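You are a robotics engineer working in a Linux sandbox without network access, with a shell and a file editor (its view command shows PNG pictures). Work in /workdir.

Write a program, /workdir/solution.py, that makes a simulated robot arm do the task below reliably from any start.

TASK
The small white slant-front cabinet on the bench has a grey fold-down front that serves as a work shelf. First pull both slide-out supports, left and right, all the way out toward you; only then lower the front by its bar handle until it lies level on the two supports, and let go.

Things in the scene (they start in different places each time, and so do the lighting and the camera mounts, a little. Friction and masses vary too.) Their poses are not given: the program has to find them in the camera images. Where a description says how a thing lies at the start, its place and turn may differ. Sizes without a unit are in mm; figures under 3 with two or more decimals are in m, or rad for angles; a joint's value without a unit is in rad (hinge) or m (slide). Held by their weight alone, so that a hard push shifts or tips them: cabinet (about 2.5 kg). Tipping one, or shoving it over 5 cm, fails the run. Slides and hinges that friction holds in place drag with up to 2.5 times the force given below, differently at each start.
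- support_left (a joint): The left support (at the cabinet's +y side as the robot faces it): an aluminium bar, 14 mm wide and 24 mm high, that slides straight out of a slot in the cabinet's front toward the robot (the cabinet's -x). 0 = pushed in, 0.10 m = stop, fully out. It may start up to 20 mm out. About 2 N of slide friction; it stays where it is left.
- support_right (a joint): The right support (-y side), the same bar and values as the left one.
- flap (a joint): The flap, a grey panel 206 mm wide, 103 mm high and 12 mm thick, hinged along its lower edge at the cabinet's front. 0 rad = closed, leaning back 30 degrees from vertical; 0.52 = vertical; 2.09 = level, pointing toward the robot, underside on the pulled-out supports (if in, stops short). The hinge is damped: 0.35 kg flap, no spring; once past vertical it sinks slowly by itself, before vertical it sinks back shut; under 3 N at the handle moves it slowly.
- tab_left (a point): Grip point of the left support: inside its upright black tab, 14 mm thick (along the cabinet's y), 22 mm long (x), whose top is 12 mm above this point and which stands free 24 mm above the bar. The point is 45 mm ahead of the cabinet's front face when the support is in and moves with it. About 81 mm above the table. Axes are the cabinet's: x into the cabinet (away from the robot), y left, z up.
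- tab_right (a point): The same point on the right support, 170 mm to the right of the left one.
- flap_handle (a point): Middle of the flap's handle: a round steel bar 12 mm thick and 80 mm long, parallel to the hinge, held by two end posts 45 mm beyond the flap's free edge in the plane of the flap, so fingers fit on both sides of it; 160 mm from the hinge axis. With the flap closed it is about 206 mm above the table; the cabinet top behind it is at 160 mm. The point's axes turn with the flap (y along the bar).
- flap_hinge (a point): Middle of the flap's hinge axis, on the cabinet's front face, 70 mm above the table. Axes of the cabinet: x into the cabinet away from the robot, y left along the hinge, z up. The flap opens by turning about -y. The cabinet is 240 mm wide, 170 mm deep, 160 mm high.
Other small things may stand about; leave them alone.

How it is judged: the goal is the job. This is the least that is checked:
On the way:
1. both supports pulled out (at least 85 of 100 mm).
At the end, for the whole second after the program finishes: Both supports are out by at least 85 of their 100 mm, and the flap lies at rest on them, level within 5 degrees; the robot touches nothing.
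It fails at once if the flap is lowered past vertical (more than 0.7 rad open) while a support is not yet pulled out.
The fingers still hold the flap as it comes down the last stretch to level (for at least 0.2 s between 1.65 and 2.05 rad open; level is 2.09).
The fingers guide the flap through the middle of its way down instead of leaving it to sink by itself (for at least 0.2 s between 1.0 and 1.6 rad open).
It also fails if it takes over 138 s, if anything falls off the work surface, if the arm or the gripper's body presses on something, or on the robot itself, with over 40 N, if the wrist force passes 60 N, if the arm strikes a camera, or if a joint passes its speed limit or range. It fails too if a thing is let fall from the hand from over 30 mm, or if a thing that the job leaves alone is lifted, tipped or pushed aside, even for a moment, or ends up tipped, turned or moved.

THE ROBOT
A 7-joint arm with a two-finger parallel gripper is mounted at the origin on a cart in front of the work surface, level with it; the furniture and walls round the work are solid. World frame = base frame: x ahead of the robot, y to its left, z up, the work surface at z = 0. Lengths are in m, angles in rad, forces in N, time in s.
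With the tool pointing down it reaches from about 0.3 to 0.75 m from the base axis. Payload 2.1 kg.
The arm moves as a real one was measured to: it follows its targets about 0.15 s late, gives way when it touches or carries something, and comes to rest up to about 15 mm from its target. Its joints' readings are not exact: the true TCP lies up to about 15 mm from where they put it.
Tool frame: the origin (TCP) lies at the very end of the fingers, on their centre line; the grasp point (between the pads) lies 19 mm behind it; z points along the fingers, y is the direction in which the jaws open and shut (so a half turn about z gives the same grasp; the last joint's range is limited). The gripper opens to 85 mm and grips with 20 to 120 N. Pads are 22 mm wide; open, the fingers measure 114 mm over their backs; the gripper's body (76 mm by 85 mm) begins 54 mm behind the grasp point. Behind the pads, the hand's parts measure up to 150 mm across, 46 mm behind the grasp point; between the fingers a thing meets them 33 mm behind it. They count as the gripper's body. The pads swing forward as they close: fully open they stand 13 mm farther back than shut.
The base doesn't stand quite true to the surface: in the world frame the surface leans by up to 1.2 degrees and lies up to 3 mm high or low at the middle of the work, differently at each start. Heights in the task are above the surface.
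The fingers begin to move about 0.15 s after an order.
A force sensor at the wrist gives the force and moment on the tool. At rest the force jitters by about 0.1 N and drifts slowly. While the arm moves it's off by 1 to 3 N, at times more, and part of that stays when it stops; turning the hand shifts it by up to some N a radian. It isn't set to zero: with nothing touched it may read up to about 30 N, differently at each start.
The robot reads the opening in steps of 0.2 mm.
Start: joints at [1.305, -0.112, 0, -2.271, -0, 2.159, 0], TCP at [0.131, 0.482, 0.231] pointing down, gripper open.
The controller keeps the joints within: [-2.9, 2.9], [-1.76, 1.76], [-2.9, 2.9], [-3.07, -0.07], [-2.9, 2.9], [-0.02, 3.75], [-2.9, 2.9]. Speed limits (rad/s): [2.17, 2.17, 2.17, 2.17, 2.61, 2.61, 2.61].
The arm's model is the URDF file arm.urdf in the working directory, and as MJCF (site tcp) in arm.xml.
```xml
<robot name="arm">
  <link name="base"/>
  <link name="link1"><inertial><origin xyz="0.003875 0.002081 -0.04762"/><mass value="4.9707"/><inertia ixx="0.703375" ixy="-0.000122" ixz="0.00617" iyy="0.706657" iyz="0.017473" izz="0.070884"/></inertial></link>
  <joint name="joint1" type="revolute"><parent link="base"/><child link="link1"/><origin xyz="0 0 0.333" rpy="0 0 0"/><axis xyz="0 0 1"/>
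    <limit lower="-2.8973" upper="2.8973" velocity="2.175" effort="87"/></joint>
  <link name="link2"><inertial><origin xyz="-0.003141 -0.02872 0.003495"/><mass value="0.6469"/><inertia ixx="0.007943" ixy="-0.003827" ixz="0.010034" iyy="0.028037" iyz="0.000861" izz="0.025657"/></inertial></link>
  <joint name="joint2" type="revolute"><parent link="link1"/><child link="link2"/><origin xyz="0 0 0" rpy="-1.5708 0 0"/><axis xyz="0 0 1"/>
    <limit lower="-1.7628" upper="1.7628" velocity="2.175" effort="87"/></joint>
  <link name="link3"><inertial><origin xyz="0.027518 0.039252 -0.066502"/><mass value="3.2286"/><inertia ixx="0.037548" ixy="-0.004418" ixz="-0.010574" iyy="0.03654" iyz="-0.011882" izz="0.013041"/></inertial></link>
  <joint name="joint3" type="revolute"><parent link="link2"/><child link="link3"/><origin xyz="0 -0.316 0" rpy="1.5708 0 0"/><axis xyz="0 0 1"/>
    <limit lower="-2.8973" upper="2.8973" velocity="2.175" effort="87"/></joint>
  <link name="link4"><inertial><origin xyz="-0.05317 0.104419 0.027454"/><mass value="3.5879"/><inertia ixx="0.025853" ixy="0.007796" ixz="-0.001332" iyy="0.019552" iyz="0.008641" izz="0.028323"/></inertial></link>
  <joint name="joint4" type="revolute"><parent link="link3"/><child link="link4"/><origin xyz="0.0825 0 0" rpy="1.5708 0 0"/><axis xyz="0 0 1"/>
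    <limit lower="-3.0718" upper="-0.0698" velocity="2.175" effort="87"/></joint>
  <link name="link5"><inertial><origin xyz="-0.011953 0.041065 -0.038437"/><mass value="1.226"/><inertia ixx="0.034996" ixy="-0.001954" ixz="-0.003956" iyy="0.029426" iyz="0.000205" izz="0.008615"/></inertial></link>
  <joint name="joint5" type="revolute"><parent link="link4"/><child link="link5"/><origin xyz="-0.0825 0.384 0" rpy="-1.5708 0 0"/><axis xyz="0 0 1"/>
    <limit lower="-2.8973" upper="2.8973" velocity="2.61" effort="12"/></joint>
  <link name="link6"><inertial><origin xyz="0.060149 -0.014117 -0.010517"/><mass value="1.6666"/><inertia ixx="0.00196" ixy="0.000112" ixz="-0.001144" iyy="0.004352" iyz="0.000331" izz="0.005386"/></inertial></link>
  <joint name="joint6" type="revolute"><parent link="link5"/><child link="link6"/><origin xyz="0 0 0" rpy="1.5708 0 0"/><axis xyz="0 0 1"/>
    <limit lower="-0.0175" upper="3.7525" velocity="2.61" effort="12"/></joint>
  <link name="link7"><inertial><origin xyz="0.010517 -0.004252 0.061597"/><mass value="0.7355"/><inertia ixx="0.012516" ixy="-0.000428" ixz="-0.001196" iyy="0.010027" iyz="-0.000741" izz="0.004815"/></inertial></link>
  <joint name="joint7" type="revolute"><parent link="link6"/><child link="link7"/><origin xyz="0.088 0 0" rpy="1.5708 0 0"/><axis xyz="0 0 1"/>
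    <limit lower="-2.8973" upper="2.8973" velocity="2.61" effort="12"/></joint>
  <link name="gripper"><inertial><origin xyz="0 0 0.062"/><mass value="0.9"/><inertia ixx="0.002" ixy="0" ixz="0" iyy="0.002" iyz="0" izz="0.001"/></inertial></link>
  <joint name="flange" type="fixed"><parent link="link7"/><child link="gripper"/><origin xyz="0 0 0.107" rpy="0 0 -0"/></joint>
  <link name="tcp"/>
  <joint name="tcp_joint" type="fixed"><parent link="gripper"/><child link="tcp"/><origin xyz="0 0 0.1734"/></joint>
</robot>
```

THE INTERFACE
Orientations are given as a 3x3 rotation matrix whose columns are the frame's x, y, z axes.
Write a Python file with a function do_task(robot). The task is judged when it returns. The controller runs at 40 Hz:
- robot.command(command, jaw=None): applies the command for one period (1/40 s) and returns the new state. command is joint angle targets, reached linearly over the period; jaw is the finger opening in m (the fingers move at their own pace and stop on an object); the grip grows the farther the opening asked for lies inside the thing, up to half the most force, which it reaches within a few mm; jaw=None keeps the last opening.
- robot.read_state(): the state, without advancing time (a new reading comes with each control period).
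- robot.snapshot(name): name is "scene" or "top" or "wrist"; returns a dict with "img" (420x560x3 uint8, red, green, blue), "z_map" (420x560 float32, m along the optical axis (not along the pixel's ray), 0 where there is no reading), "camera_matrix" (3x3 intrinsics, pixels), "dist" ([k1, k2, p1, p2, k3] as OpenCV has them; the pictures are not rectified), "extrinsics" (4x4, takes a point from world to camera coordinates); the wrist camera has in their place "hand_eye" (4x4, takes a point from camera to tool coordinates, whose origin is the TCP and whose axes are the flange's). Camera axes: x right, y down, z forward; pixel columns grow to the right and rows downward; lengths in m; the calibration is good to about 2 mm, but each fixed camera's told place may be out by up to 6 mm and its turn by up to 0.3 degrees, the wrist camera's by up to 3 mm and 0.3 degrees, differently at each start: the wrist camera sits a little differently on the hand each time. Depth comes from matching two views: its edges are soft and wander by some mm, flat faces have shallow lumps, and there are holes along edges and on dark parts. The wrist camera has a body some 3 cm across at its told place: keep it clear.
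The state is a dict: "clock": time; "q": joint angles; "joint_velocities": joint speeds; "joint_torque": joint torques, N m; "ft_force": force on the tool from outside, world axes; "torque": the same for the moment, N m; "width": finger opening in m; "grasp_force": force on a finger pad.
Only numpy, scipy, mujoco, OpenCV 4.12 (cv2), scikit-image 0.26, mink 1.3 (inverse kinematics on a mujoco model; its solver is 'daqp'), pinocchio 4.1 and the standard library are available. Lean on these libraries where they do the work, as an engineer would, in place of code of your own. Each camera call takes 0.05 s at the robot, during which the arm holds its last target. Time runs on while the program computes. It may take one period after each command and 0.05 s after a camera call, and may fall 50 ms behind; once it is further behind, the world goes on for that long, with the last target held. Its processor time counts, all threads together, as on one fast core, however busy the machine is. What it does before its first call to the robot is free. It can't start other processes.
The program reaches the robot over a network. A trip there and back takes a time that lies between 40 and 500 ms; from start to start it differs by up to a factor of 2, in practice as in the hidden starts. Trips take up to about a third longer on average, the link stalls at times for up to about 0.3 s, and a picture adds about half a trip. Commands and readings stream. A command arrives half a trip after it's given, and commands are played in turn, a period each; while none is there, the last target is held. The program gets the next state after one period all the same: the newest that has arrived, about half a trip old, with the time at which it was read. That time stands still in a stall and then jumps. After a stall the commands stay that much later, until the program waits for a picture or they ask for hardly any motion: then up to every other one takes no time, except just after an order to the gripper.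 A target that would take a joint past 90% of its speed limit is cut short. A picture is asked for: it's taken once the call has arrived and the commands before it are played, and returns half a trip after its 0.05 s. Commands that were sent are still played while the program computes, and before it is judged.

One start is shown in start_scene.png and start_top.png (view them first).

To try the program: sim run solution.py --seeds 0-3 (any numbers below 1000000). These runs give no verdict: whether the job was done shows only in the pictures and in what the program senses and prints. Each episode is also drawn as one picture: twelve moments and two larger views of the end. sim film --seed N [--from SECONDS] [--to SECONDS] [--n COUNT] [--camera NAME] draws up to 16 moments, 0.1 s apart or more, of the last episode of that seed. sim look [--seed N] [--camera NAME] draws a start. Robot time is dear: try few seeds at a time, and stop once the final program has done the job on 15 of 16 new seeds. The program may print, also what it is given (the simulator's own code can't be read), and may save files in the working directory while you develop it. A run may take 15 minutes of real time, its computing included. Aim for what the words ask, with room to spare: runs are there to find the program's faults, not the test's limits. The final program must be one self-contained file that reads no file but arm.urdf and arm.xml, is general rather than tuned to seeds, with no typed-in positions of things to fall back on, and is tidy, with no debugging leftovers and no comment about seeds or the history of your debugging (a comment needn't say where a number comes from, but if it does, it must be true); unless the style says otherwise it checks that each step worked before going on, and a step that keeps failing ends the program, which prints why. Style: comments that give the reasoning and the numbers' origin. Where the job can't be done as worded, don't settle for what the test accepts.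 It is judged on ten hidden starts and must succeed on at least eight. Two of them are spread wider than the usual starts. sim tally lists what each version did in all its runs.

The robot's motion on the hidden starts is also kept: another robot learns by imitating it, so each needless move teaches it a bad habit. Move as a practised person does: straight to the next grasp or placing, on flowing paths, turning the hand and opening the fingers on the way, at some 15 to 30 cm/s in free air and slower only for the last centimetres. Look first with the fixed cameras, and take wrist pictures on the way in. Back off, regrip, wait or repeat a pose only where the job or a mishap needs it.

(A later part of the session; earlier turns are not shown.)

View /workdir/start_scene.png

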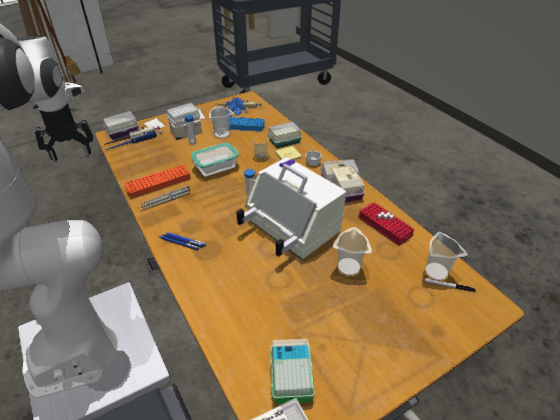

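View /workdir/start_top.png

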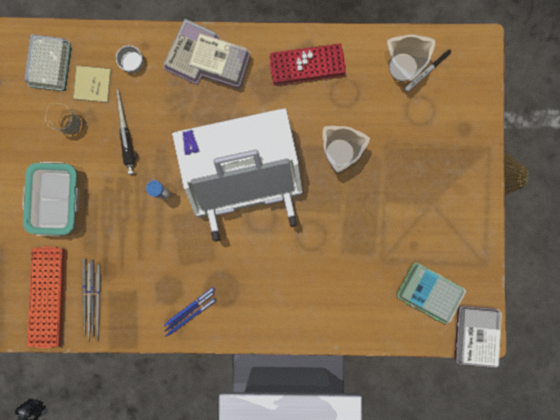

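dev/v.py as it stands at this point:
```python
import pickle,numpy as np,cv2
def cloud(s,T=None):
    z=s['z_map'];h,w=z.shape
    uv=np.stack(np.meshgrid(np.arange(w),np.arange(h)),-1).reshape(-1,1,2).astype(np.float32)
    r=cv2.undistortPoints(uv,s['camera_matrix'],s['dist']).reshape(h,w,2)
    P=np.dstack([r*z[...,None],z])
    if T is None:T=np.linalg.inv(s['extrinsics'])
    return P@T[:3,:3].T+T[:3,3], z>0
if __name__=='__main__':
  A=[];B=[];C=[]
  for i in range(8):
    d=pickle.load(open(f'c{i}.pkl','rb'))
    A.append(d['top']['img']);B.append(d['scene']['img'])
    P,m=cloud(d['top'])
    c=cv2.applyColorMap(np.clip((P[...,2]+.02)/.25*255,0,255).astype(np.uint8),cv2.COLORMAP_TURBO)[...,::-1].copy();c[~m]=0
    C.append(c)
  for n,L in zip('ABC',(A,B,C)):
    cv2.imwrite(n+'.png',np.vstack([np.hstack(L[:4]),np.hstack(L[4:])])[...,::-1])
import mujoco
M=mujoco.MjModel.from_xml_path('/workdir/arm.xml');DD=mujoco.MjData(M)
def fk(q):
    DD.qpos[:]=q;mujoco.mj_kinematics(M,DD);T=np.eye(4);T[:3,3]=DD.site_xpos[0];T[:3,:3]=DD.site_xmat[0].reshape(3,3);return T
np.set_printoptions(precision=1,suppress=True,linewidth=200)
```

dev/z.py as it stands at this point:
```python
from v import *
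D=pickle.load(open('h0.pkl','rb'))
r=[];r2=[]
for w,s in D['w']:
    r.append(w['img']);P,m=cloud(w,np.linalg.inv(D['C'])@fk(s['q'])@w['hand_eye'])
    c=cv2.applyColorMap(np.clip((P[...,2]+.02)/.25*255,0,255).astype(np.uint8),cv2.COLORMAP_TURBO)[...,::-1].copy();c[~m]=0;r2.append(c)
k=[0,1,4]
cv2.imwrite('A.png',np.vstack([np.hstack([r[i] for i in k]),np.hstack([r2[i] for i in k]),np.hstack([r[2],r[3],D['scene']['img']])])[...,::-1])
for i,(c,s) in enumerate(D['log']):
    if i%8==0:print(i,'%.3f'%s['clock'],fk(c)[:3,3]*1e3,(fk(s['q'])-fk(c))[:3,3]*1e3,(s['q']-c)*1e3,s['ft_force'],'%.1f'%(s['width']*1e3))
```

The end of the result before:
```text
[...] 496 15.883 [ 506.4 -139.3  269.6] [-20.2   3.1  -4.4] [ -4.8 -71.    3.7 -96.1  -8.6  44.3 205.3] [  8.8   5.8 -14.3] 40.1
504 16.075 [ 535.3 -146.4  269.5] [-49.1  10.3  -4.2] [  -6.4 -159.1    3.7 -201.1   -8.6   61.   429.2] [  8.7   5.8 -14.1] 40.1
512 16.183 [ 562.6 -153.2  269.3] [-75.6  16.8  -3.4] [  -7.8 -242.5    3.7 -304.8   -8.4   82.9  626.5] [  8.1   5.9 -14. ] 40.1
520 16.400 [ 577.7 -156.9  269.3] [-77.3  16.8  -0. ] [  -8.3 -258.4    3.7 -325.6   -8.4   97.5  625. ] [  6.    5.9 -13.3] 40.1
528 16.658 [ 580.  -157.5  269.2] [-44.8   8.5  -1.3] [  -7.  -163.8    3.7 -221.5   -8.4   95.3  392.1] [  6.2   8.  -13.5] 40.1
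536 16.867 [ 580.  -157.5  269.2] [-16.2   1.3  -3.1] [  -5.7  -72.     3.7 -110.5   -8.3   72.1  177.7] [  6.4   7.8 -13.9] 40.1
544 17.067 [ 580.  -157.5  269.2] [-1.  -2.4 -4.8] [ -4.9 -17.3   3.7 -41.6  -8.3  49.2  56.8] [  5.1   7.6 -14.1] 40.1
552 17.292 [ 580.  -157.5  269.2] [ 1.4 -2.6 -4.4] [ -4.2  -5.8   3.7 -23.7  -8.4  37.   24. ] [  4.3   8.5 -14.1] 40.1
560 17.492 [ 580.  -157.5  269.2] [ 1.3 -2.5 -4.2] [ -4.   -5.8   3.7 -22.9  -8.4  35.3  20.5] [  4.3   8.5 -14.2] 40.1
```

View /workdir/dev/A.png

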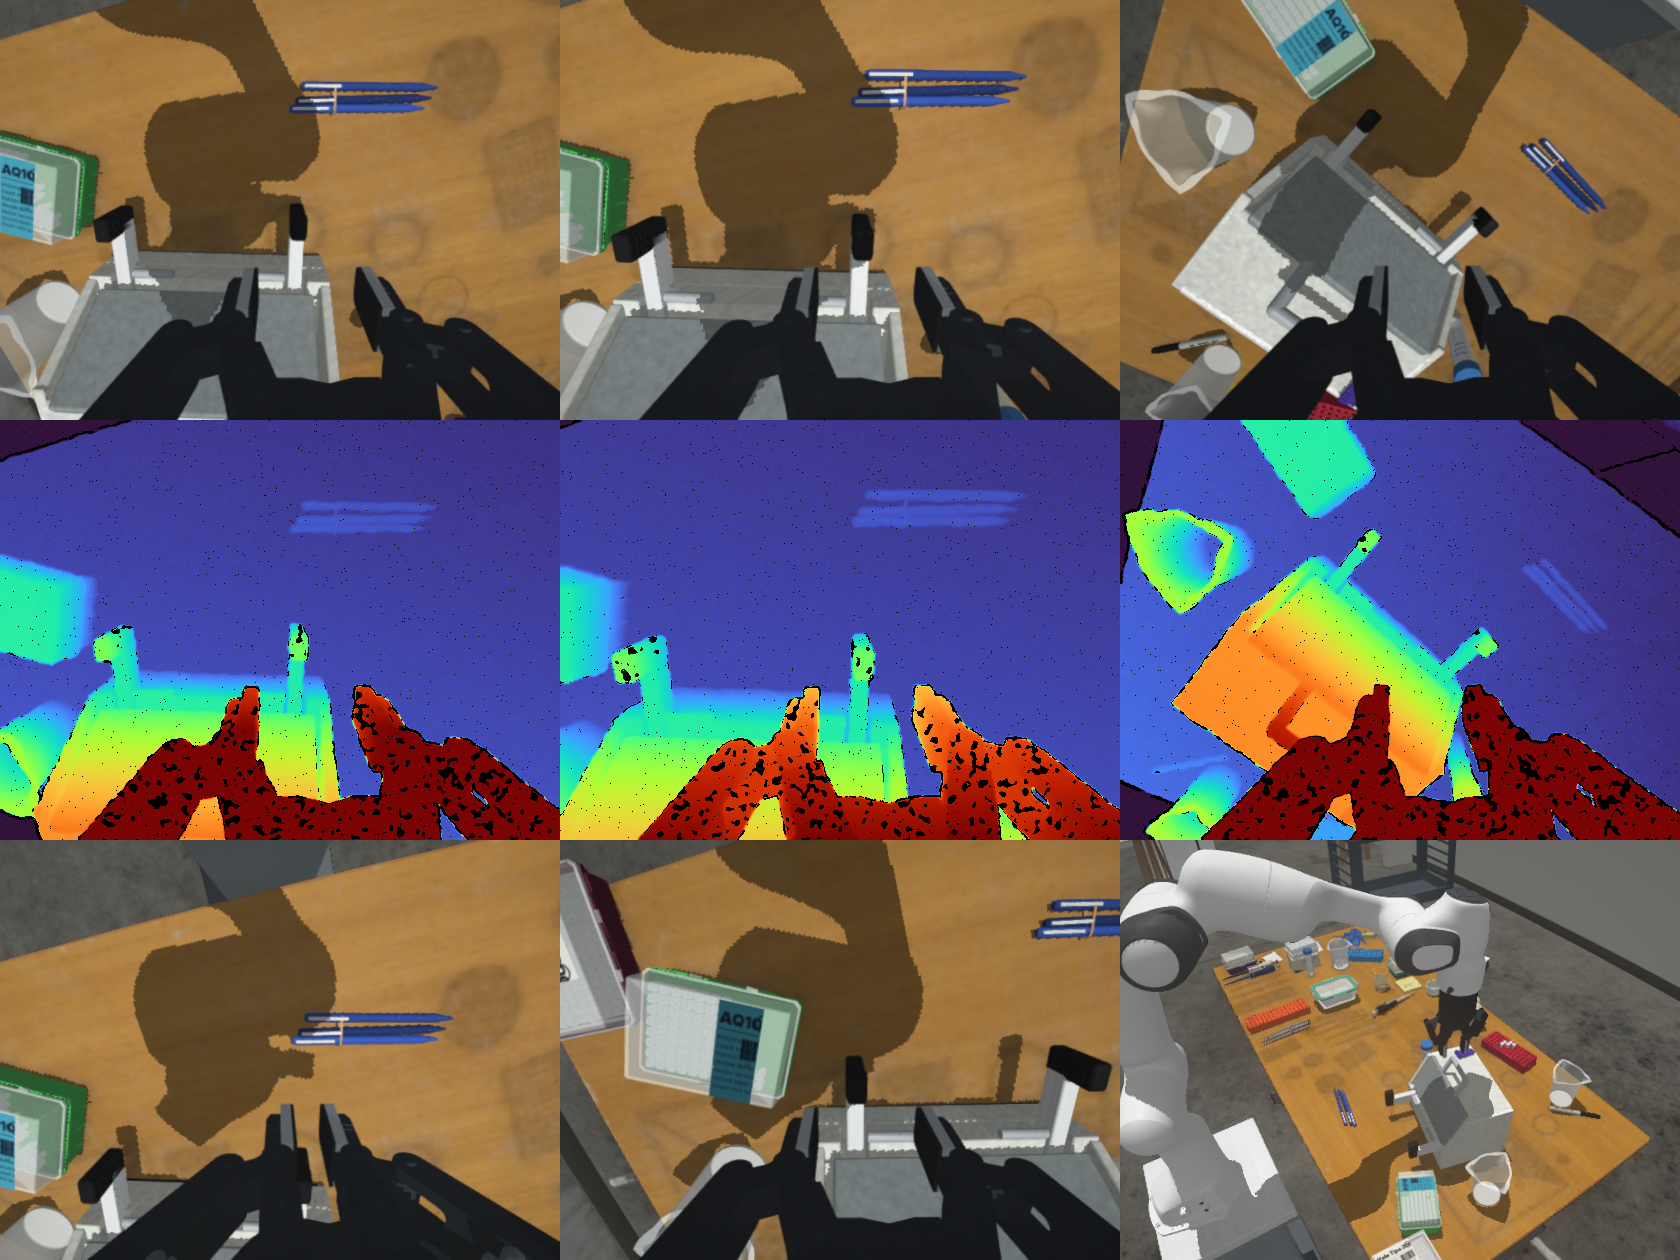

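```bash
cd /workdir/dev; cat > z.py <<'E'
from v import *
from scipy.spatial.transform import Rotation as R
def plot(a,b,col,xr,yr,s=2500):
    im=np.full((int((yr[1]-yr[0])*s),int((xr[1]-xr[0])*s),3),(150,200,255),np.uint8)
    for g in np.arange(-.3,.3,.02):
        c=(255,0,0) if abs(g)<1e-6 else (120,170,230)
        cv2.line(im,(int((g-xr[0])*s),0),(int((g-xr[0])*s),9999),c);cv2.line(im,(0,int((yr[1]-g)*s)),(9999,int((yr[1]-g)*s)),c)
    u=((a-xr[0])*s).astype(int);v=((yr[1]-b)*s).astype(int);k=(u>=0)&(v>=0)&(u<im.shape[1])&(v<im.shape[0]);im[v[k],u[k]]=col[k];return im
rows=[]
for n in range(3):
  D=pickle.load(open(f'h{n}.pkl','rb'))
  for i in (159,239,327,427,-1):
    c,s=D['log'][i];A,B=fk(c),fk(s['q']);print(n,(B-A)[:3,3]*1e3,np.degrees(R.from_matrix(B[:3,:3]@A[:3,:3].T).as_rotvec()))
  if n==1:
   for j in(0,5):
    w,s=D['w'][j];P,m=cloud(w,np.linalg.inv(D['C'])@fk(s['q'])@w['hand_eye'])
    m&=(abs(P[...,1])<.135)&(P[...,0]>-.1)&(P[...,0]<.19);p=P[m];c=w['img'][m]
    rows.append(np.hstack([plot(p[:,0],p[:,2],c,(-.1,.2),(-.02,.24)),plot(p[:,1],p[:,2],c,(-.15,.15),(-.02,.24)),cv2.resize(w['img'],(866,650))]))
cv2.imwrite('A.png',np.vstack(rows)[...,::-1])
E
python z.py
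```

View /workdir/dev/A.png

```text
0 [-3.9 -1.7 -2. ] [-0.5  0.2  1.5]
0 [-2.2 -1.8 -2. ] [-0.4  1.1  1.4]
0 [-0.9 -4.2 -2.7] [-0.3  1.4  1.3]
0 [-1.  -0.7 -3. ] [-0.6 -0.2 -0.9]
0 [ 1.2 -2.5 -4.2] [-0.7 -0.9 -1. ]
1 [ 2.4 -1.6 -3.1] [-0.3 -1.5  1.4]
1 [-2.7 -2.9 -2.8] [-0.9  0.7  1.2]
1 [ 1.3 -2.3 -3.6] [-0.7  1.1  1.4]
1 [-0.8 -0.4 -2.4] [-0.3 -0.6 -0.9]
1 [ 1.4  0.5 -3.4] [-0.3 -1.  -1. ]
2 [-3.8 -2.1 -2.2] [-0.5  0.2  1.2]
2 [-1.9 -2.4 -1.8] [-0.6  1.   1.2]
2 [-0.7 -0.5 -2.5] [-0.4  1.4  0.5]
2 [ 1.8 -2.2 -3.5] [-1.  -1.1 -0.7]
2 [ 1.2 -2.  -3.9] [-0.5 -1.  -1. ]
```

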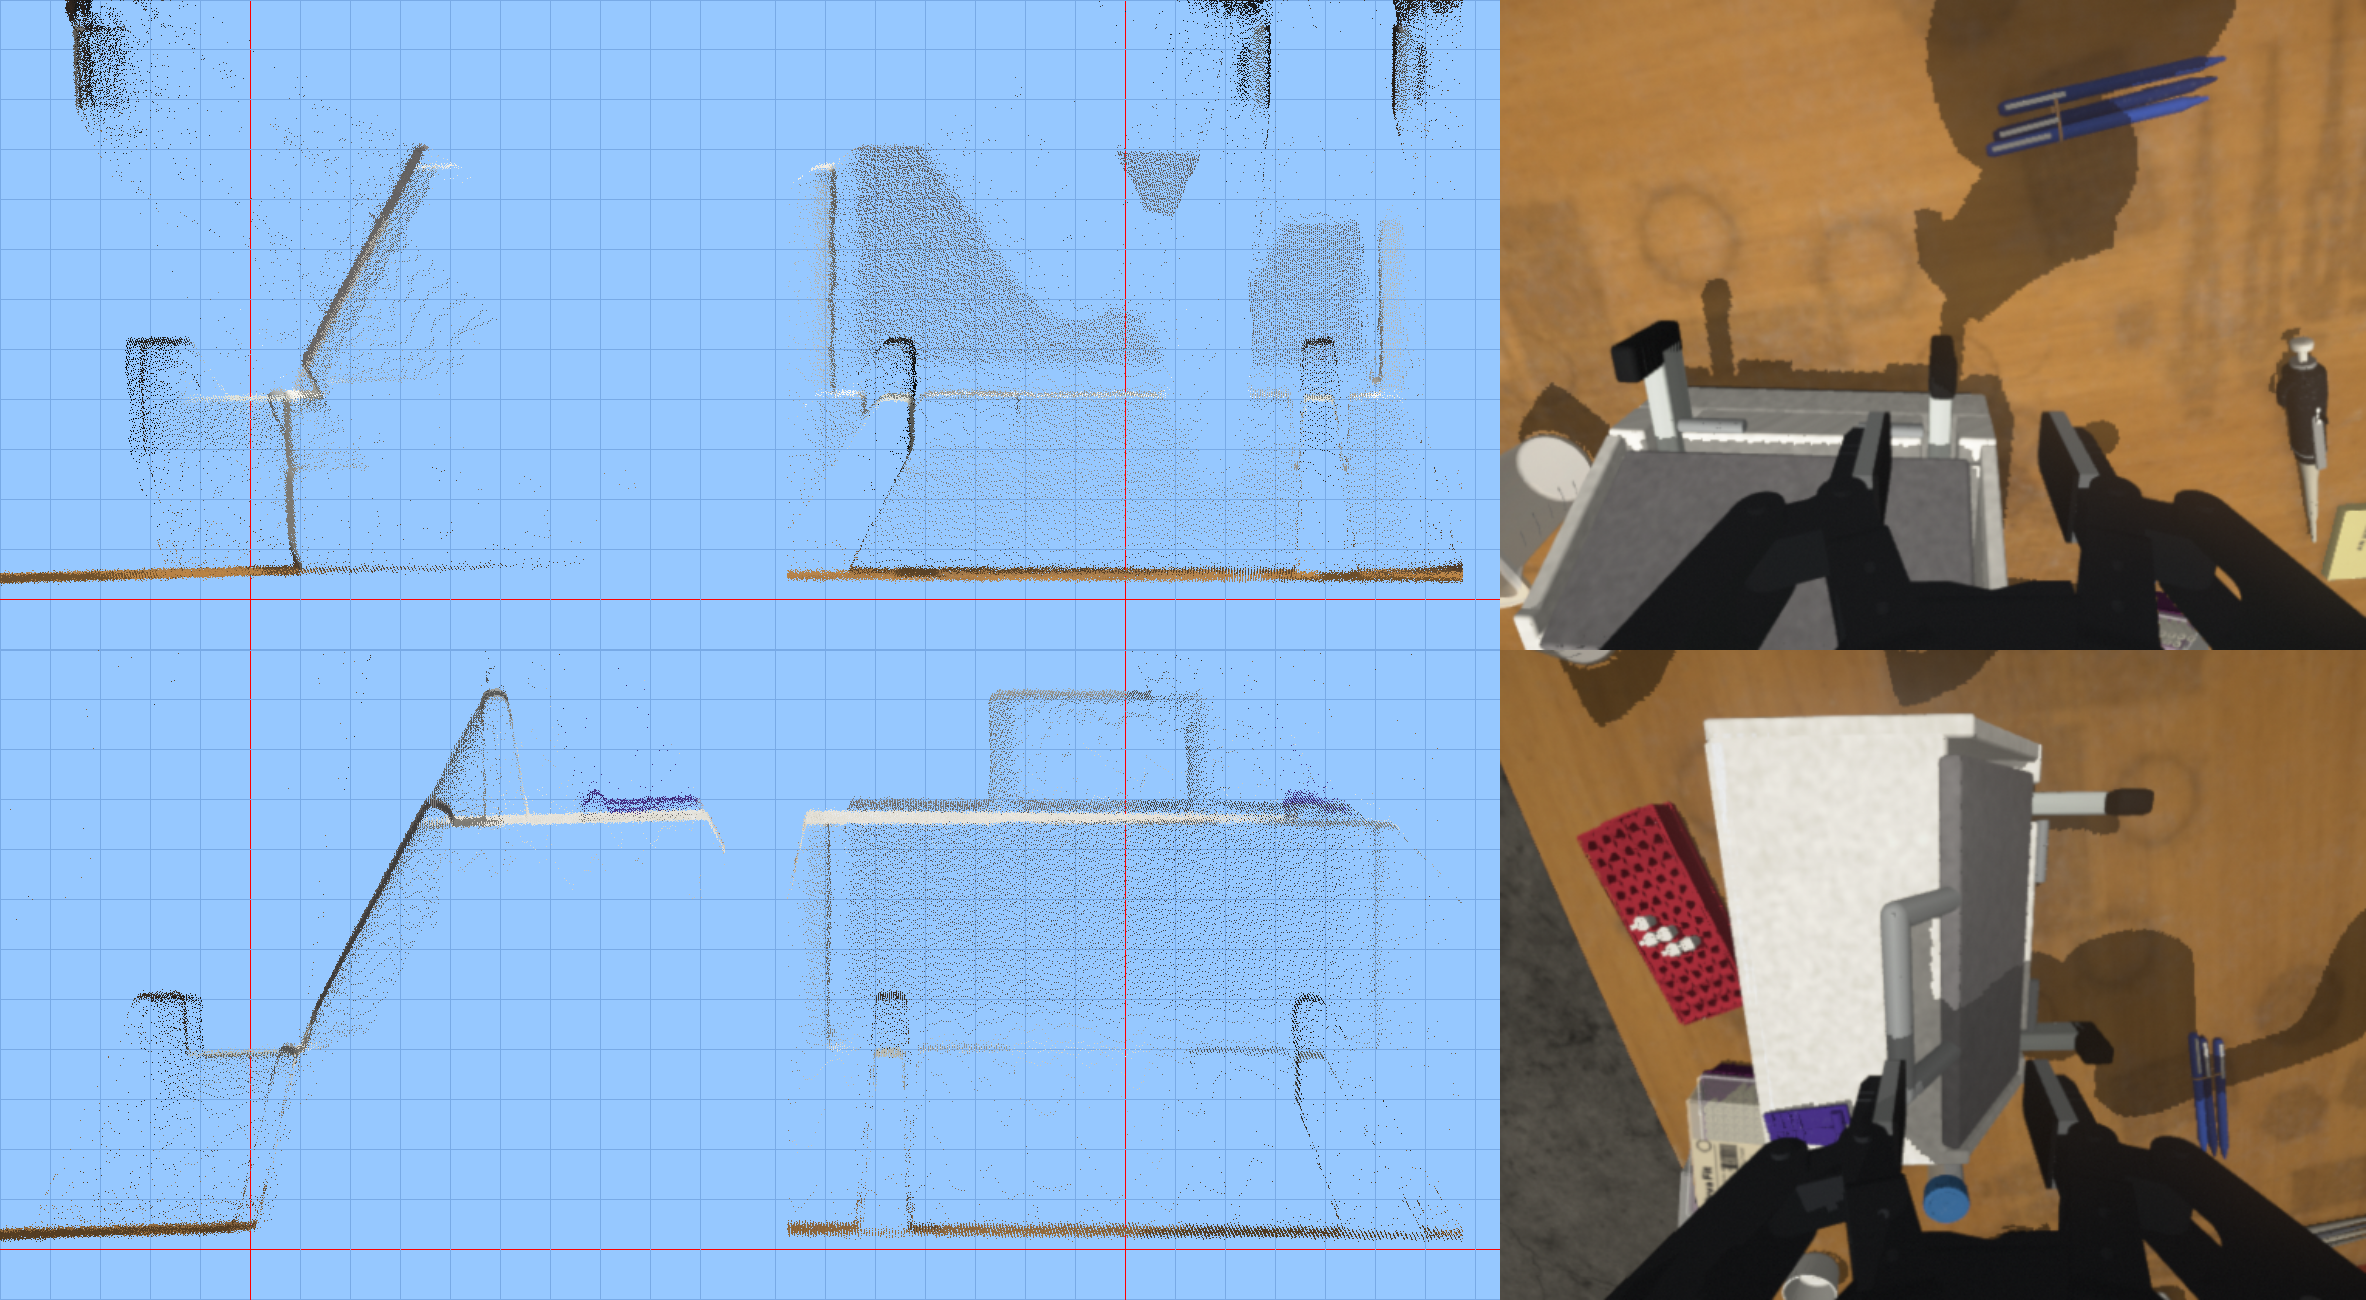

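```bash
cd /workdir; cat > solution.py <<'E'
"""Pull out both supports of the slant-front cabinet, then lower its flap onto them.

The top camera finds the cabinet. Its calibration error and the arm's own add up
to about 2 cm, so the cabinet is fitted again in a wrist picture above the first
tab and above the handle; the arm's error is common to that picture and the grasp
after it, and drops out. The hand points down throughout: the handle is round and
turns between the pads, whereas following the flap's 120 degrees with the wrist
would fold the arm into its own base.

Cabinet frame: origin on the table below the middle of the hinge, x into the
cabinet, y left, z up. Poses are 4x4 matrices; units are m, rad, N and s.
"""
from dataclasses import dataclass

import cv2
import mink
import mujoco
import numpy as np
from scipy import ndimage
from scipy.interpolate import BPoly
from scipy.optimize import least_squares
from scipy.spatial.transform import Rotation

# ---- The cabinet, from the task text unless noted.
WIDTH, DEPTH, HEIGHT = 0.240, 0.170, 0.160
WALL = 0.010                    # read off a wrist depth picture
HINGE_Z = 0.070
LEAN = np.radians(30)           # the closed flap, back from vertical
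LEVEL = LEAN + np.pi / 2        # the flap's opening when it lies level
FLAP_WIDTH, FLAP_THICK = 0.206, 0.012
HANDLE_REACH, HANDLE_LENGTH, HANDLE_THICK = 0.160, 0.080, 0.012
FLAP_END = HANDLE_REACH - 0.045     # the panel's edges, measured from the hinge
FLAP_START = FLAP_END - 0.103
TAB_Y = {"left": 0.085, "right": -0.085}
TAB_X, TAB_Z, TAB_THICK, TAB_LENGTH = -0.045, 0.081, 0.014, 0.022
TAB_TOP = TAB_Z + 0.012
BAR_TOP = TAB_TOP - 0.024
BAR_BOTTOM = BAR_TOP - 0.024
STROKE = 0.100

# ---- The robot, from the task text.
PERIOD = 1 / 40
PAD_BACK = 0.019                # grasp point behind the TCP

# ---- Choices.
FREE_SPEED, NEAR_SPEED = 0.28, 0.08     # in free air; for the last centimetres
PULL_SPEED, FLAP_SPEED = 0.12, 0.13
LANDING_SPEED = 0.04            # into a slide's stop or onto the supports
TURN_RATE = 1.3                 # half the wrist's speed limit
TAB_OPENING = 0.050             # 18 mm to spare on either side of a tab
HANDLE_OPENING = 0.044          # 16 mm on either side of the handle
RELEASE_OPENING = 0.030         # keeps the inner finger 15 mm off the level flap's edge
TAB_SQUEEZE = 0.004             # "a few mm" inside a thing gives the full grip
HANDLE_SQUEEZE = 0.002          # lighter, since the bar has to turn between the pads
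FORCE_LIMIT = 25.0              # well above the job's few N, well below the 40 N allowed
OUT_ENOUGH = 0.093              # the full stroke, less what a picture can be off by
TRIES = 3


class StepFailed(Exception):
    """A step did not work and trying again will not help."""


# ------------------------------------------------------------------ geometry

def make_pose(rotation, position):
    pose = np.eye(4)
    pose[:3, :3], pose[:3, 3] = rotation, position
    return pose


def transform(pose, points):
    return np.asarray(points) @ pose[:3, :3].T + pose[:3, 3]


def flap_frame(opening):
    """The flap in the cabinet frame: z from hinge to handle, x into the panel."""
    return make_pose(Rotation.from_euler("y", LEAN - opening).as_matrix(), [0, 0, HINGE_Z])


def handle_point(opening):
    # The hinge lies in the flap's outer face and the handle in its mid-plane;
    # this reproduces the 206 mm that the task gives for the closed flap.
    return transform(flap_frame(opening), [FLAP_THICK / 2, 0, HANDLE_REACH])


@dataclass
class Cabinet:
    pose: np.ndarray    # cabinet frame to world
    out: dict           # side -> how far that support is out; nan if its tab was not seen

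    @property
    def up(self):
        return self.pose[:3, 2]

    @property
    def outward(self):
        return -self.pose[:3, 0]

    def tcp_at_tab(self, side):
        return transform(self.pose, [TAB_X - self.out[side], TAB_Y[side], TAB_Z - PAD_BACK])

    def tcp_at_handle(self, opening):
        return transform(self.pose, handle_point(opening) - [0, 0, PAD_BACK])

    def hand(self, turn=0.0):
        """Hand pointing down. Unturned, the jaws close along the hinge and the
        wrist camera is on the robot's side, looking at the cabinet's front."""
        return self.pose[:3, :3] @ Rotation.from_euler("ZX", [turn, np.pi]).as_matrix()


# ---------------------------------------------------------------- perception

def point_cloud(shot, camera_pose):
    """The picture's depth as points, without the soft edges that smear things
    into their background."""
    depth = shot["z_map"]
    window = np.ones((3, 3), np.uint8)
    spread = cv2.dilate(depth, window) - cv2.erode(np.where(depth > 0, depth, np.inf), window)
    # Twelve pixel widths of depth across the window is a face seen nearly edge-on.
    rows, cols = np.nonzero((depth > 0) & (spread < 12 * depth / shot["camera_matrix"][0, 0]))
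    pixels = np.c_[cols, rows].astype(np.float32)[:, None]
    rays = cv2.undistortPoints(pixels, shot["camera_matrix"], shot["dist"])[:, 0]
    z = depth[rows, cols, None]
    return transform(camera_pose, np.c_[rays * z, z])


def inside(points, low, high):
    return points[np.all((points > low) & (points < high), axis=1)]


def thin(points, count):
    """At most `count` of the points, spread evenly."""
    return points[np.linspace(0, len(points) - 1, min(count, len(points))).astype(int)]


def box_distance(points, low, high):
    """Signed distance to an axis-aligned box."""
    excess = np.maximum(low - points, points - high).T.copy()
    return np.sqrt((np.maximum(excess, 0) ** 2).sum(0)) + np.minimum(excess.max(0), 0)


def model_distance(points, opening):
    """Signed distance from points in the cabinet frame to the cabinet or the table."""
    p = np.c_[points[:, 0], np.abs(points[:, 1]), points[:, 2]]     # left mirrors right
    closed = transform(np.linalg.inv(flap_frame(0)), p)
    flap = transform(np.linalg.inv(flap_frame(opening)), p)
    half, lane = WIDTH / 2, TAB_Y["left"]
    shell = np.minimum(box_distance(p, [0, half - WALL, 0], [DEPTH, half, HEIGHT]),
                       box_distance(p, [0, -half, HEIGHT - WALL], [DEPTH, half, HEIGHT]))
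    return np.minimum.reduce([
        p[:, 2],
        box_distance(p, [0, -half, 0], [DEPTH, half, HINGE_Z]),
        np.maximum(shell, -closed[:, 0]),   # sides and top, cut off at the slant
        box_distance(flap, [0, -FLAP_WIDTH / 2, FLAP_START], [FLAP_THICK, FLAP_WIDTH / 2, FLAP_END]),
        box_distance(flap, [FLAP_THICK / 2, 0, HANDLE_REACH],
                     [FLAP_THICK / 2, HANDLE_LENGTH / 2, HANDLE_REACH]) - HANDLE_THICK / 2,
        # A bar at full length also holds the points of one that is further in.
        box_distance(p, [TAB_X - STROKE - TAB_LENGTH / 2, lane - TAB_THICK / 2, BAR_BOTTOM],
                     [0, lane + TAB_THICK / 2, BAR_TOP])])


def support_out(points, side):
    """How far a support is out, from its tab's top; points are in the cabinet frame."""
    top = inside(points, [TAB_X - STROKE - TAB_LENGTH, TAB_Y[side] - TAB_THICK, TAB_TOP - 0.008],
                 [TAB_X + TAB_LENGTH, TAB_Y[side] + TAB_THICK, TAB_TOP + 0.008])
    if len(top) < 8:
        return np.nan
    # Midway between the ends: holes in the black top would pull a mean aside.
    return TAB_X - np.percentile(top[:, 0], [3, 97]).mean()


def fit_cabinet(points, guess, opening=0.0):
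    """Fit the model to world points, starting from a pose up to about 3 cm off."""
    near = inside(transform(np.linalg.inv(guess), points),
                  [-HANDLE_REACH - 0.04, -WIDTH / 2 - 0.03, -0.04],
                  [DEPTH + 0.03, WIDTH / 2 + 0.03, HINGE_Z + HANDLE_REACH + 0.02])
    raised = near[:, 2] > 0.03
    if raised.sum() < 500:
        raise StepFailed("the cabinet is not in the picture")
    # The table gives only height and tilt, so it gets fewer points.
    body = thin(near[raised], 1200)
    sample = np.vstack([body, thin(near[~raised], 300)])

    def correction(x):
        return make_pose(Rotation.from_rotvec(x[:3]).as_matrix(), x[3:])

    x = np.zeros(6)
    for tolerance in (0.010, 0.002):    # first draw the model in, then ignore what is not in it
        x = least_squares(lambda x: model_distance(transform(correction(x), sample), opening), x,
                          loss="cauchy", f_scale=tolerance, x_scale="jac", ftol=1e-3, max_nfev=25).x
    misfit = np.median(np.abs(model_distance(transform(correction(x), body), opening)))
    if misfit > 0.004:
        raise StepFailed(f"what is seen does not match the cabinet ({misfit * 1000:.0f} mm off)")
    near = transform(correction(x), near)
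    return Cabinet(guess @ np.linalg.inv(correction(x)),
                   {side: support_out(near, side) for side in TAB_Y})


def find_cabinet(shot):
    """Find the cabinet in the top picture by its shape, which lighting does not change."""
    points = point_cloud(shot, np.linalg.inv(shot["extrinsics"]))
    # The surface leans by up to 1.2 degrees, so heights are taken from a fitted plane.
    table = thin(points[np.abs(points[:, 2]) < 0.03], 2000)
    plane = least_squares(lambda c: table[:, :2] @ c[:2] + c[2] - table[:, 2], np.zeros(3),
                          loss="cauchy", f_scale=0.003).x
    height = points[:, 2] - points[:, :2] @ plane[:2] - plane[2]

    # Group what stands above the tabs into things, on a 1 cm grid; largest first.
    tall = (height > TAB_TOP + 0.01) & (height < HEIGHT + 0.012)
    xy, height = points[tall, :2], height[tall]
    if len(xy) == 0:
        raise StepFailed("nothing as tall as the cabinet is in the top picture")
    cells = ((xy - xy.min(0)) / 0.01).astype(int)
    grid = np.zeros(cells.max(0) + 1, bool)
    grid[tuple(cells.T)] = True
    thing = ndimage.label(grid)[0][tuple(cells.T)]
    top_depth = DEPTH - (HEIGHT - HINGE_Z) * np.tan(LEAN)
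    for label in np.argsort(-np.bincount(thing)):
        top = xy[(thing == label) & (height > HEIGHT - 0.012)]
        slant = xy[(thing == label) & (height < HEIGHT - 0.02)]
        if min(len(top), len(slant)) < 200:
            continue
        centre, size, angle = cv2.minAreaRect(top.astype(np.float32))
        if not np.allclose(sorted(size), [top_depth, WIDTH], atol=0.04):
            continue
        # x runs along the top's short side, away from the slant.
        yaw = np.radians(angle + (90 if size[0] > size[1] else 0))
        inward = np.array([np.cos(yaw), np.sin(yaw)])
        inward *= np.sign(inward @ (centre - np.median(slant, axis=0)))
        origin = centre - inward * (DEPTH - top_depth / 2)
        turn = Rotation.from_euler("z", np.arctan2(inward[1], inward[0])).as_matrix()
        cabinet = fit_cabinet(points, make_pose(turn, [*origin, origin @ plane[:2] + plane[2]]))
        # The tabs are too small to measure from up there. They start 0 to 20 mm out.
        cabinet.out = dict.fromkeys(TAB_Y, 0.010)
        return cabinet
    raise StepFailed("nothing of the cabinet's shape is in the top picture")


def look(arm, cabinet, opening=0.0):
    """Fit the cabinet afresh in a wrist picture, in the world as the joints tell it."""
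    arm.hold(0.2)       # the arm runs 0.15 s late, and the picture has no joint reading of its own
    shot = arm.robot.snapshot("wrist")
    arm.state = arm.robot.read_state()
    points = point_cloud(shot, shot["hand_eye"])
    points = points[points[:, 2] > 0.01]    # whatever is not beyond the fingertips is the hand
    return fit_cabinet(transform(arm.pose, points), cabinet.pose, opening)


# -------------------------------------------------------------------- motion

def curve(*controls):
    """Points along the Bezier curve with these control points."""
    return BPoly(np.array(controls)[:, None], [0, 1])(np.linspace(0, 1, 40))


def time_path(path, speed, end_speed, least_time):
    """One point per period along a polyline, and the share of its length covered at each."""
    along = np.r_[0, np.cumsum(np.linalg.norm(np.diff(path, axis=0), axis=1))]
    s = np.linspace(0, along[-1], 200)
    pace = np.interp(along[-1] - s, [0.01, 0.05], [end_speed, speed])   # ease off over the last 5 cm
    times = np.r_[0, np.cumsum(np.diff(s) / pace[1:])]
    steps = int(np.ceil(max(times[-1], least_time) / PERIOD))
    s = np.interp(np.linspace(0, times[-1], steps + 1), times, s)
    samples = np.column_stack([np.interp(s, along, axis) for axis in path.T] + [s / s[-1]])
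    # A 0.35 s window rounds the corners and ramps the speed up and down.
    window = np.hanning(15)
    samples = np.pad(samples, [(6, 6), (0, 0)], mode="edge")
    samples = ndimage.convolve1d(samples, window / window.sum(), axis=0, mode="nearest")
    return samples[1:, :3], samples[1:, 3]


class Arm:
    """Streams TCP paths to the robot and keeps its newest state."""

    def __init__(self, robot):
        model = mujoco.MjModel.from_xml_path("arm.xml")
        model.jnt_range[:] += [0.08, -0.08]     # the arm rests a little off its targets
        model.jnt_range[3, 1] = -0.8            # a straighter elbow nears the singularity
        # Position outweighs orientation, so at the edge of its reach the hand tilts instead.
        self.tcp_task = mink.FrameTask("tcp", "site", position_cost=1.0, orientation_cost=0.05)
        # The spare freedom keeps joint 3 near zero, and so the elbow up.
        self.elbow_task = mink.PostureTask(model, cost=[0, 0, 0.005, 0, 0, 0, 0])
        self.elbow_task.set_target(np.zeros(7))
        self.limits = [mink.ConfigurationLimit(model),
                       mink.VelocityLimit(model, {f"joint{i}": 1.8 for i in range(1, 8)})]
        self.commanded, self.measured = mink.Configuration(model), mink.Configuration(model)
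        self.robot = robot
        self.state = robot.read_state()
        self.commanded.update(self.state["q"])

    @property
    def pose(self):
        """The TCP's pose according to the newest joint reading."""
        self.measured.update(self.state["q"])
        return self.measured.get_transform_frame_to_world("tcp", "site").as_matrix()

    @property
    def position(self):
        return self.pose[:3, 3]

    @property
    def target(self):
        """Where the TCP was last told to be."""
        return self.commanded.get_transform_frame_to_world("tcp", "site").translation()

    def step(self, jaw=None):
        self.state = self.robot.command(self.commanded.q, jaw)

    def hold(self, seconds, jaw=None):
        for _ in range(round(seconds / PERIOD)):
            self.step(jaw)

    def wait_for(self, condition, jaw=None):
        """Hold until the readings meet a condition. False if they don't in 2 s, which
        covers the fingers' travel, the slowest round trip and a stall."""
        for _ in range(round(2.0 / PERIOD)):
            self.step(jaw)
            if condition():
                return True
        return False

    def is_still(self):
        return np.abs(self.state["joint_velocities"]).max() < 0.02

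    def follow(self, path, hand=None, speed=FREE_SPEED, end_speed=NEAR_SPEED, jaw=None,
               holding=None):
        """Move from the present target through `path`, turning to `hand` on the way.

        `holding` is the thickness of the thing in the fingers. The move stops and returns
        False if that thing is lost or if the hand meets something hard."""
        start = self.commanded.get_transform_frame_to_world("tcp", "site").rotation()
        turn = np.zeros(3) if hand is None else mink.SO3.from_matrix(hand).minus(start)
        points, shares = time_path(np.vstack([self.target, *path]), speed, end_speed,
                                   np.linalg.norm(turn) / TURN_RATE)
        force_before = self.state["ft_force"]       # the sensor is not zeroed
        for point, share in zip(points, shares):
            self.tcp_task.set_target(
                mink.SE3.from_rotation_and_translation(start.plus(share * turn), point))
            for _ in range(2):
                velocity = mink.solve_ik(self.commanded, [self.tcp_task, self.elbow_task],
                                         PERIOD / 2, "daqp", damping=1e-6, limits=self.limits)
                self.commanded.integrate_inplace(velocity, PERIOD / 2)
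            self.step(jaw)
            if np.linalg.norm(self.state["ft_force"] - force_before) > FORCE_LIMIT:
                return False
            if holding and not self.holds(holding):
                return False
        return True

    def travel(self, path, hand=None, **options):
        """A move that should touch nothing."""
        if not self.follow(path, hand, **options):
            raise StepFailed("the hand met something on its way")

    def holds(self, thickness):
        return self.state["grasp_force"] > 2 and abs(self.state["width"] - thickness) < 0.004

    def grip(self, thickness, squeeze):
        return self.wait_for(lambda: self.holds(thickness), jaw=thickness - squeeze)

    def let_go(self, opening):
        # Commands play in order and the fingers start 0.15 s after theirs, so they are
        # free when the next move begins, however slow the link.
        self.hold(0.15, opening)


# ------------------------------------------------------------------- the job

def hop(start, goal, up):
    """An arch from one grasp to the next. Its legs are straight for 4 cm, as the
    fingertips reach 31 mm down a tab; its crown is above the higher end."""
    rise = (goal - start) @ up
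    return [curve(start + 0.04 * up, start + (0.09 + max(rise, 0)) * up,
                  goal + (0.09 + max(-rise, 0)) * up, goal + 0.04 * up), goal]


def look_at_tab(arm, cabinet, side):
    """Come in from above to 6 cm over a tab, clear of it even with the top camera's
    error, and look."""
    goal = cabinet.tcp_at_tab(side) + 0.09 * cabinet.up
    high = max(arm.target[2], goal[2])
    arm.travel([curve(arm.target, [*arm.target[:2], high], [*goal[:2], high], goal)],
               cabinet.hand(), jaw=TAB_OPENING)
    return look_at_supports(arm, cabinet, [side])


def look_at_supports(arm, cabinet, needed):
    """Look until the `needed` tabs are seen. Any other keeps its last known place."""
    for _ in range(TRIES):
        seen = look(arm, cabinet)
        found = {side: out for side, out in seen.out.items() if np.isfinite(out)}
        if all(side in found for side in needed):
            return Cabinet(seen.pose, {**cabinet.out, **found})
    raise StepFailed("a support's tab cannot be seen from the wrist")


def pull_held_support(arm, cabinet, side):
    """Draw the gripped support to its stop; return how far out it is by the hand's travel."""
    start = arm.position

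    def out():
        return cabinet.out[side] + (arm.position - start) @ cabinet.outward

    # Readings come too late to stop on force. The arm is soft, though: aimed 1 cm past
    # the stop, it spends most of that on friction and leans on the stop with the rest.
    goal = start + (STROKE - cabinet.out[side] + 0.010) * cabinet.outward
    distance = (goal - arm.target) @ cabinet.outward
    for _ in range(TRIES):
        before = out()
        if not arm.follow([arm.target + distance * cabinet.outward], speed=PULL_SPEED,
                          end_speed=LANDING_SPEED, holding=TAB_THICK):
            return before
        arm.wait_for(lambda: out() > STROKE - 0.002 or arm.is_still())
        if out() > STROKE - 0.004 or out() - before < 0.001:
            break
        distance = STROKE - out() + 0.002
    return out()


def pull_support(arm, cabinet, side):
    """Pull one support all the way out and let go of it."""
    for attempt in range(TRIES):
        if attempt:
            cabinet = look_at_tab(arm, cabinet, side)
        grasp = cabinet.tcp_at_tab(side)
        offset = arm.target - grasp
        if np.linalg.norm(offset[:2]) < 0.04 and offset[2] > 0.04:      # already above the tab
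            path = [curve(arm.target, grasp + 0.07 * cabinet.up, grasp + 0.04 * cabinet.up), grasp]
        else:
            path = hop(arm.target, grasp, cabinet.up)
        out = 0.0
        if arm.follow(path, cabinet.hand(), jaw=TAB_OPENING) and arm.grip(TAB_THICK, TAB_SQUEEZE):
            out = cabinet.out[side] = pull_held_support(arm, cabinet, side)
        arm.let_go(TAB_OPENING)
        if out > OUT_ENOUGH:
            print(f"{side} support pulled out to {out * 1000:.0f} mm by the hand's travel")
            return cabinet
        print(f"{side} support missed or not fully out")
    raise StepFailed(f"the {side} support would not come out in {TRIES} tries")


def look_at_handle(arm, cabinet, turn):
    """Rise in front of the flap to 5 cm over the handle, turning the jaws across it, and
    look. Stopping 1 cm short keeps the pulled-out tabs within the picture."""
    goal = cabinet.tcp_at_handle(0) + 0.075 * cabinet.up + 0.01 * cabinet.outward
    clear = arm.target + 0.04 * cabinet.up
    arm.travel([curve(clear, [*clear[:2], goal[2]], goal)], cabinet.hand(turn), jaw=HANDLE_OPENING)
    return look_at_supports(arm, cabinet, TAB_Y)


def take_handle(arm, cabinet):
    """Grip the closed flap's handle, once a picture has shown both supports out."""
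    # Either quarter turn does. The usual one adds to joint 7, whose range ends at 2.9.
    turn = -np.pi / 2 if arm.commanded.q[6] < 0.5 else np.pi / 2
    for _ in range(TRIES):
        cabinet = look_at_handle(arm, cabinet, turn)
        print("supports seen out by",
              ", ".join(f"{out * 1000:.0f} mm ({side})" for side, out in cabinet.out.items()))
        short = [side for side, out in cabinet.out.items() if out < OUT_ENOUGH]
        for side in short:
            cabinet = pull_support(arm, cabinet, side)
        if short:
            continue
        grasp = cabinet.tcp_at_handle(0)
        path = [curve(arm.target, grasp + 0.06 * cabinet.up, grasp + 0.035 * cabinet.up), grasp]
        if arm.follow(path, cabinet.hand(turn)) and arm.grip(HANDLE_THICK, HANDLE_SQUEEZE):
            return cabinet
        print("handle missed")
        arm.let_go(HANDLE_OPENING)
    raise StepFailed(f"no grip on the handle with both supports out in {TRIES} tries")


def lower_flap(arm, cabinet):
    """Lead the gripped handle round the hinge onto the supports, let go and lift off."""
    arc = [cabinet.tcp_at_handle(opening) for opening in np.linspace(0, LEVEL, 60)[1:]]
    held = arm.follow(arc, speed=FLAP_SPEED, end_speed=LANDING_SPEED, holding=HANDLE_THICK)
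    if held:
        arm.wait_for(lambda: (arm.position - arc[-1]) @ cabinet.up < 0.002 or arm.is_still())
    arm.let_go(RELEASE_OPENING)
    arm.travel([arm.target + 0.08 * cabinet.up], end_speed=FREE_SPEED / 2)
    if not held:
        raise StepFailed("the handle slipped or the flap jammed on its way down")


def do_task(robot):
    arm = Arm(robot)
    try:
        cabinet = find_cabinet(robot.snapshot("top"))
        sides = sorted(TAB_Y, key=lambda side: np.linalg.norm(cabinet.tcp_at_tab(side) - arm.target))
        cabinet = look_at_tab(arm, cabinet, sides[0])
        for side in sides:
            cabinet = pull_support(arm, cabinet, side)
        cabinet = take_handle(arm, cabinet)
        lower_flap(arm, cabinet)
    except StepFailed as reason:
        print(f"Stopped: {reason}.")
E
cat > dev/tp.py <<'E'
import sys,time;sys.path.insert(0,'/workdir')
from v import *
import solution as S
from scipy.spatial.transform import Rotation as R
def d(A,B):
    X=np.linalg.inv(A)@B;return X[:3,3]*1e3,np.degrees(R.from_matrix(X[:3,:3]).as_rotvec())
for i in range(8):
    D=pickle.load(open(f'c{i}.pkl','rb'));t=time.process_time();a=S.find_cabinet(D['top']);t=time.process_time()-t;b=S.find_cabinet(D['top2'])
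    print(i,a.pose[:3,3]*1e3,*d(a.pose,b.pose),round(t,2))
rng=np.random.default_rng(0)
for n in range(3):
    D=pickle.load(open(f'h{n}.pkl','rb'));a=S.find_cabinet(D['top'])
    for j in(0,1,3,5):
        w,s=D['w'][j];t=time.process_time();p=S.point_cloud(w,w['hand_eye']);p=S.transform(fk(s['q']),p[p[:,2]>.01]);b=S.fit_cabinet(p,a.pose);t=time.process_time()-t
        e=[]
        for k in range(10):
            v=rng.normal(size=3);v*=.028/np.linalg.norm(v)
            try:e.append(np.linalg.norm(d(b.pose,S.fit_cabinet(p,b.pose@S.make_pose(R.from_rotvec(rng.normal(size=3)*.03).as_matrix(),v)).pose)[0]))
            except S.StepFailed:e.append(99)
        print(n,j,*d(a.pose,b.pose),np.array(list(b.out.values()))*1e3,round(t,2),np.array(e))
E
cd dev; OMP_NUM_THREADS=1 OPENBLAS_NUM_THREADS=1 python tp.py
```

```text
0 [ 502.5 -138.4   10.3] [0.8 1.5 0.2] [ 0.1 -0.1  0.6] 0.12
1 [619.9  37.2  -2.3] [ 7.7 -1.4 -0.4] [ 0.4 -0.1  4.5] 0.11
2 [564.3 -34.9   7.2] [-12.4  -5.3   0.5] [0.  0.2 1.2] 0.1
3 [538.4  43.9  -1.6] [ 1.   2.8 -0.1] [ 0.1 -0.2 -1.4] 0.12
4 [549.2   2.2  -3. ] [ 0.1 -1.7 -0.2] [-0.6  0.3 -0.3] 0.08
5 [510.9 109.6  -2.7] [12.   3.1  0.1] [ 0.5 -0.3  0.5] 0.08
6 [617.5  29.8   0.6] [-1.4  3.1  0.8] [ 0.4  0.3 -0.5] 0.09
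7 [560.3  -3.5  -2.3] [-0.7  0.4  0.2] [ 0.2  0.2 -0. ] 0.07
0 0 [ 8.8  2.3 -0.9] [-0.1 -2.   0.7] [ 5.2 -0.3] 0.11 [13.2  0.4 14.2 13.3 11.9 13.3  6.4  0.3 13.4  0. ]
0 1 [ 8.   2.7 -1.4] [-0.2 -1.9  0.7] [ 5.3 -0.7] 0.09 [21.7 13.3 21.7 10.   0.4 10.  13.3  5.9  0.2 22. ]
0 3 [ 6.  -0.2 -3. ] [-0.6 -1.8  0.7] [ 5.6 -0.9] 0.09 [13.5 13.4 16.6  7.9 17.2  7.  13.3 24.5 13.4 17.9]
0 5 [  7.9 -11.   -4.1] [-0.1 -2.   0.9] [ 1.2 -3.9] 0.08 [46.6 14.5  9.2 14.  43.9 14.1 45.3 15.4 35.5 33.6]
1 0 [15.9  0.1 11.2] [-0.  -1.6 -0.6] [3.5 9.3] 0.07 [99.   2.5  9.3 12.9  8.9 99.  13.1  9.1  9.2  0.8]
1 1 [15.2  0.6 10.8] [-0.1 -1.6 -0.5] [ 4.2 10.1] 0.11 [99.  11.7  9.5  0.1 99.   9.5 16.6 99.  99.  99. ]
1 3 [ 13.9 -12.5  10.2] [-0.4 -1.6 -0.6] [4.5 9.4] 0.1 [13.4 14.9 99.  11.8  7.2  7.3 99.   0.1  0.1  6.7]
1 5 [25.6 -9.8 14.6] [-0.4 -3.6 -0.1] [ 5.1 12.3] 0.09 [13.3  9.8  8.5 10.   9.9  0.8  0.2  9.9 10.   0.5]
2 0 [ 7.3 -7.8 -0.7] [-0.6 -1.1  1.2] [21.  15.6] 0.09 [ 0.2 13.7 13.7 13.6 99.   0.2 99.   0.2  7.1  7.4]
2 1 [ 6.1  1.2 -1.3] [-0.6 -1.   1.2] [20.3 15.3] 0.08 [ 12.9  14.3   8.8 496.1  14.8   1.6  11.7  12.2   0.7 100.4]
2 3 [  4.5 -10.9  -2.2] [-1.1 -0.9  1.3] [21.2 15.2] 0.08 [ 7.5 10.4  7.7  6.5  7.8  6.7  0.3  7.5  7.1 17.5]
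2 5 [  3.6 -11.2  -3. ] [-1.1 -0.9  1.2] [17.6 11.6] 0.07 [ 0.1  0.2 13.4  7.1  0.1 11.7 10.8  0.1  0.   0.3]
```

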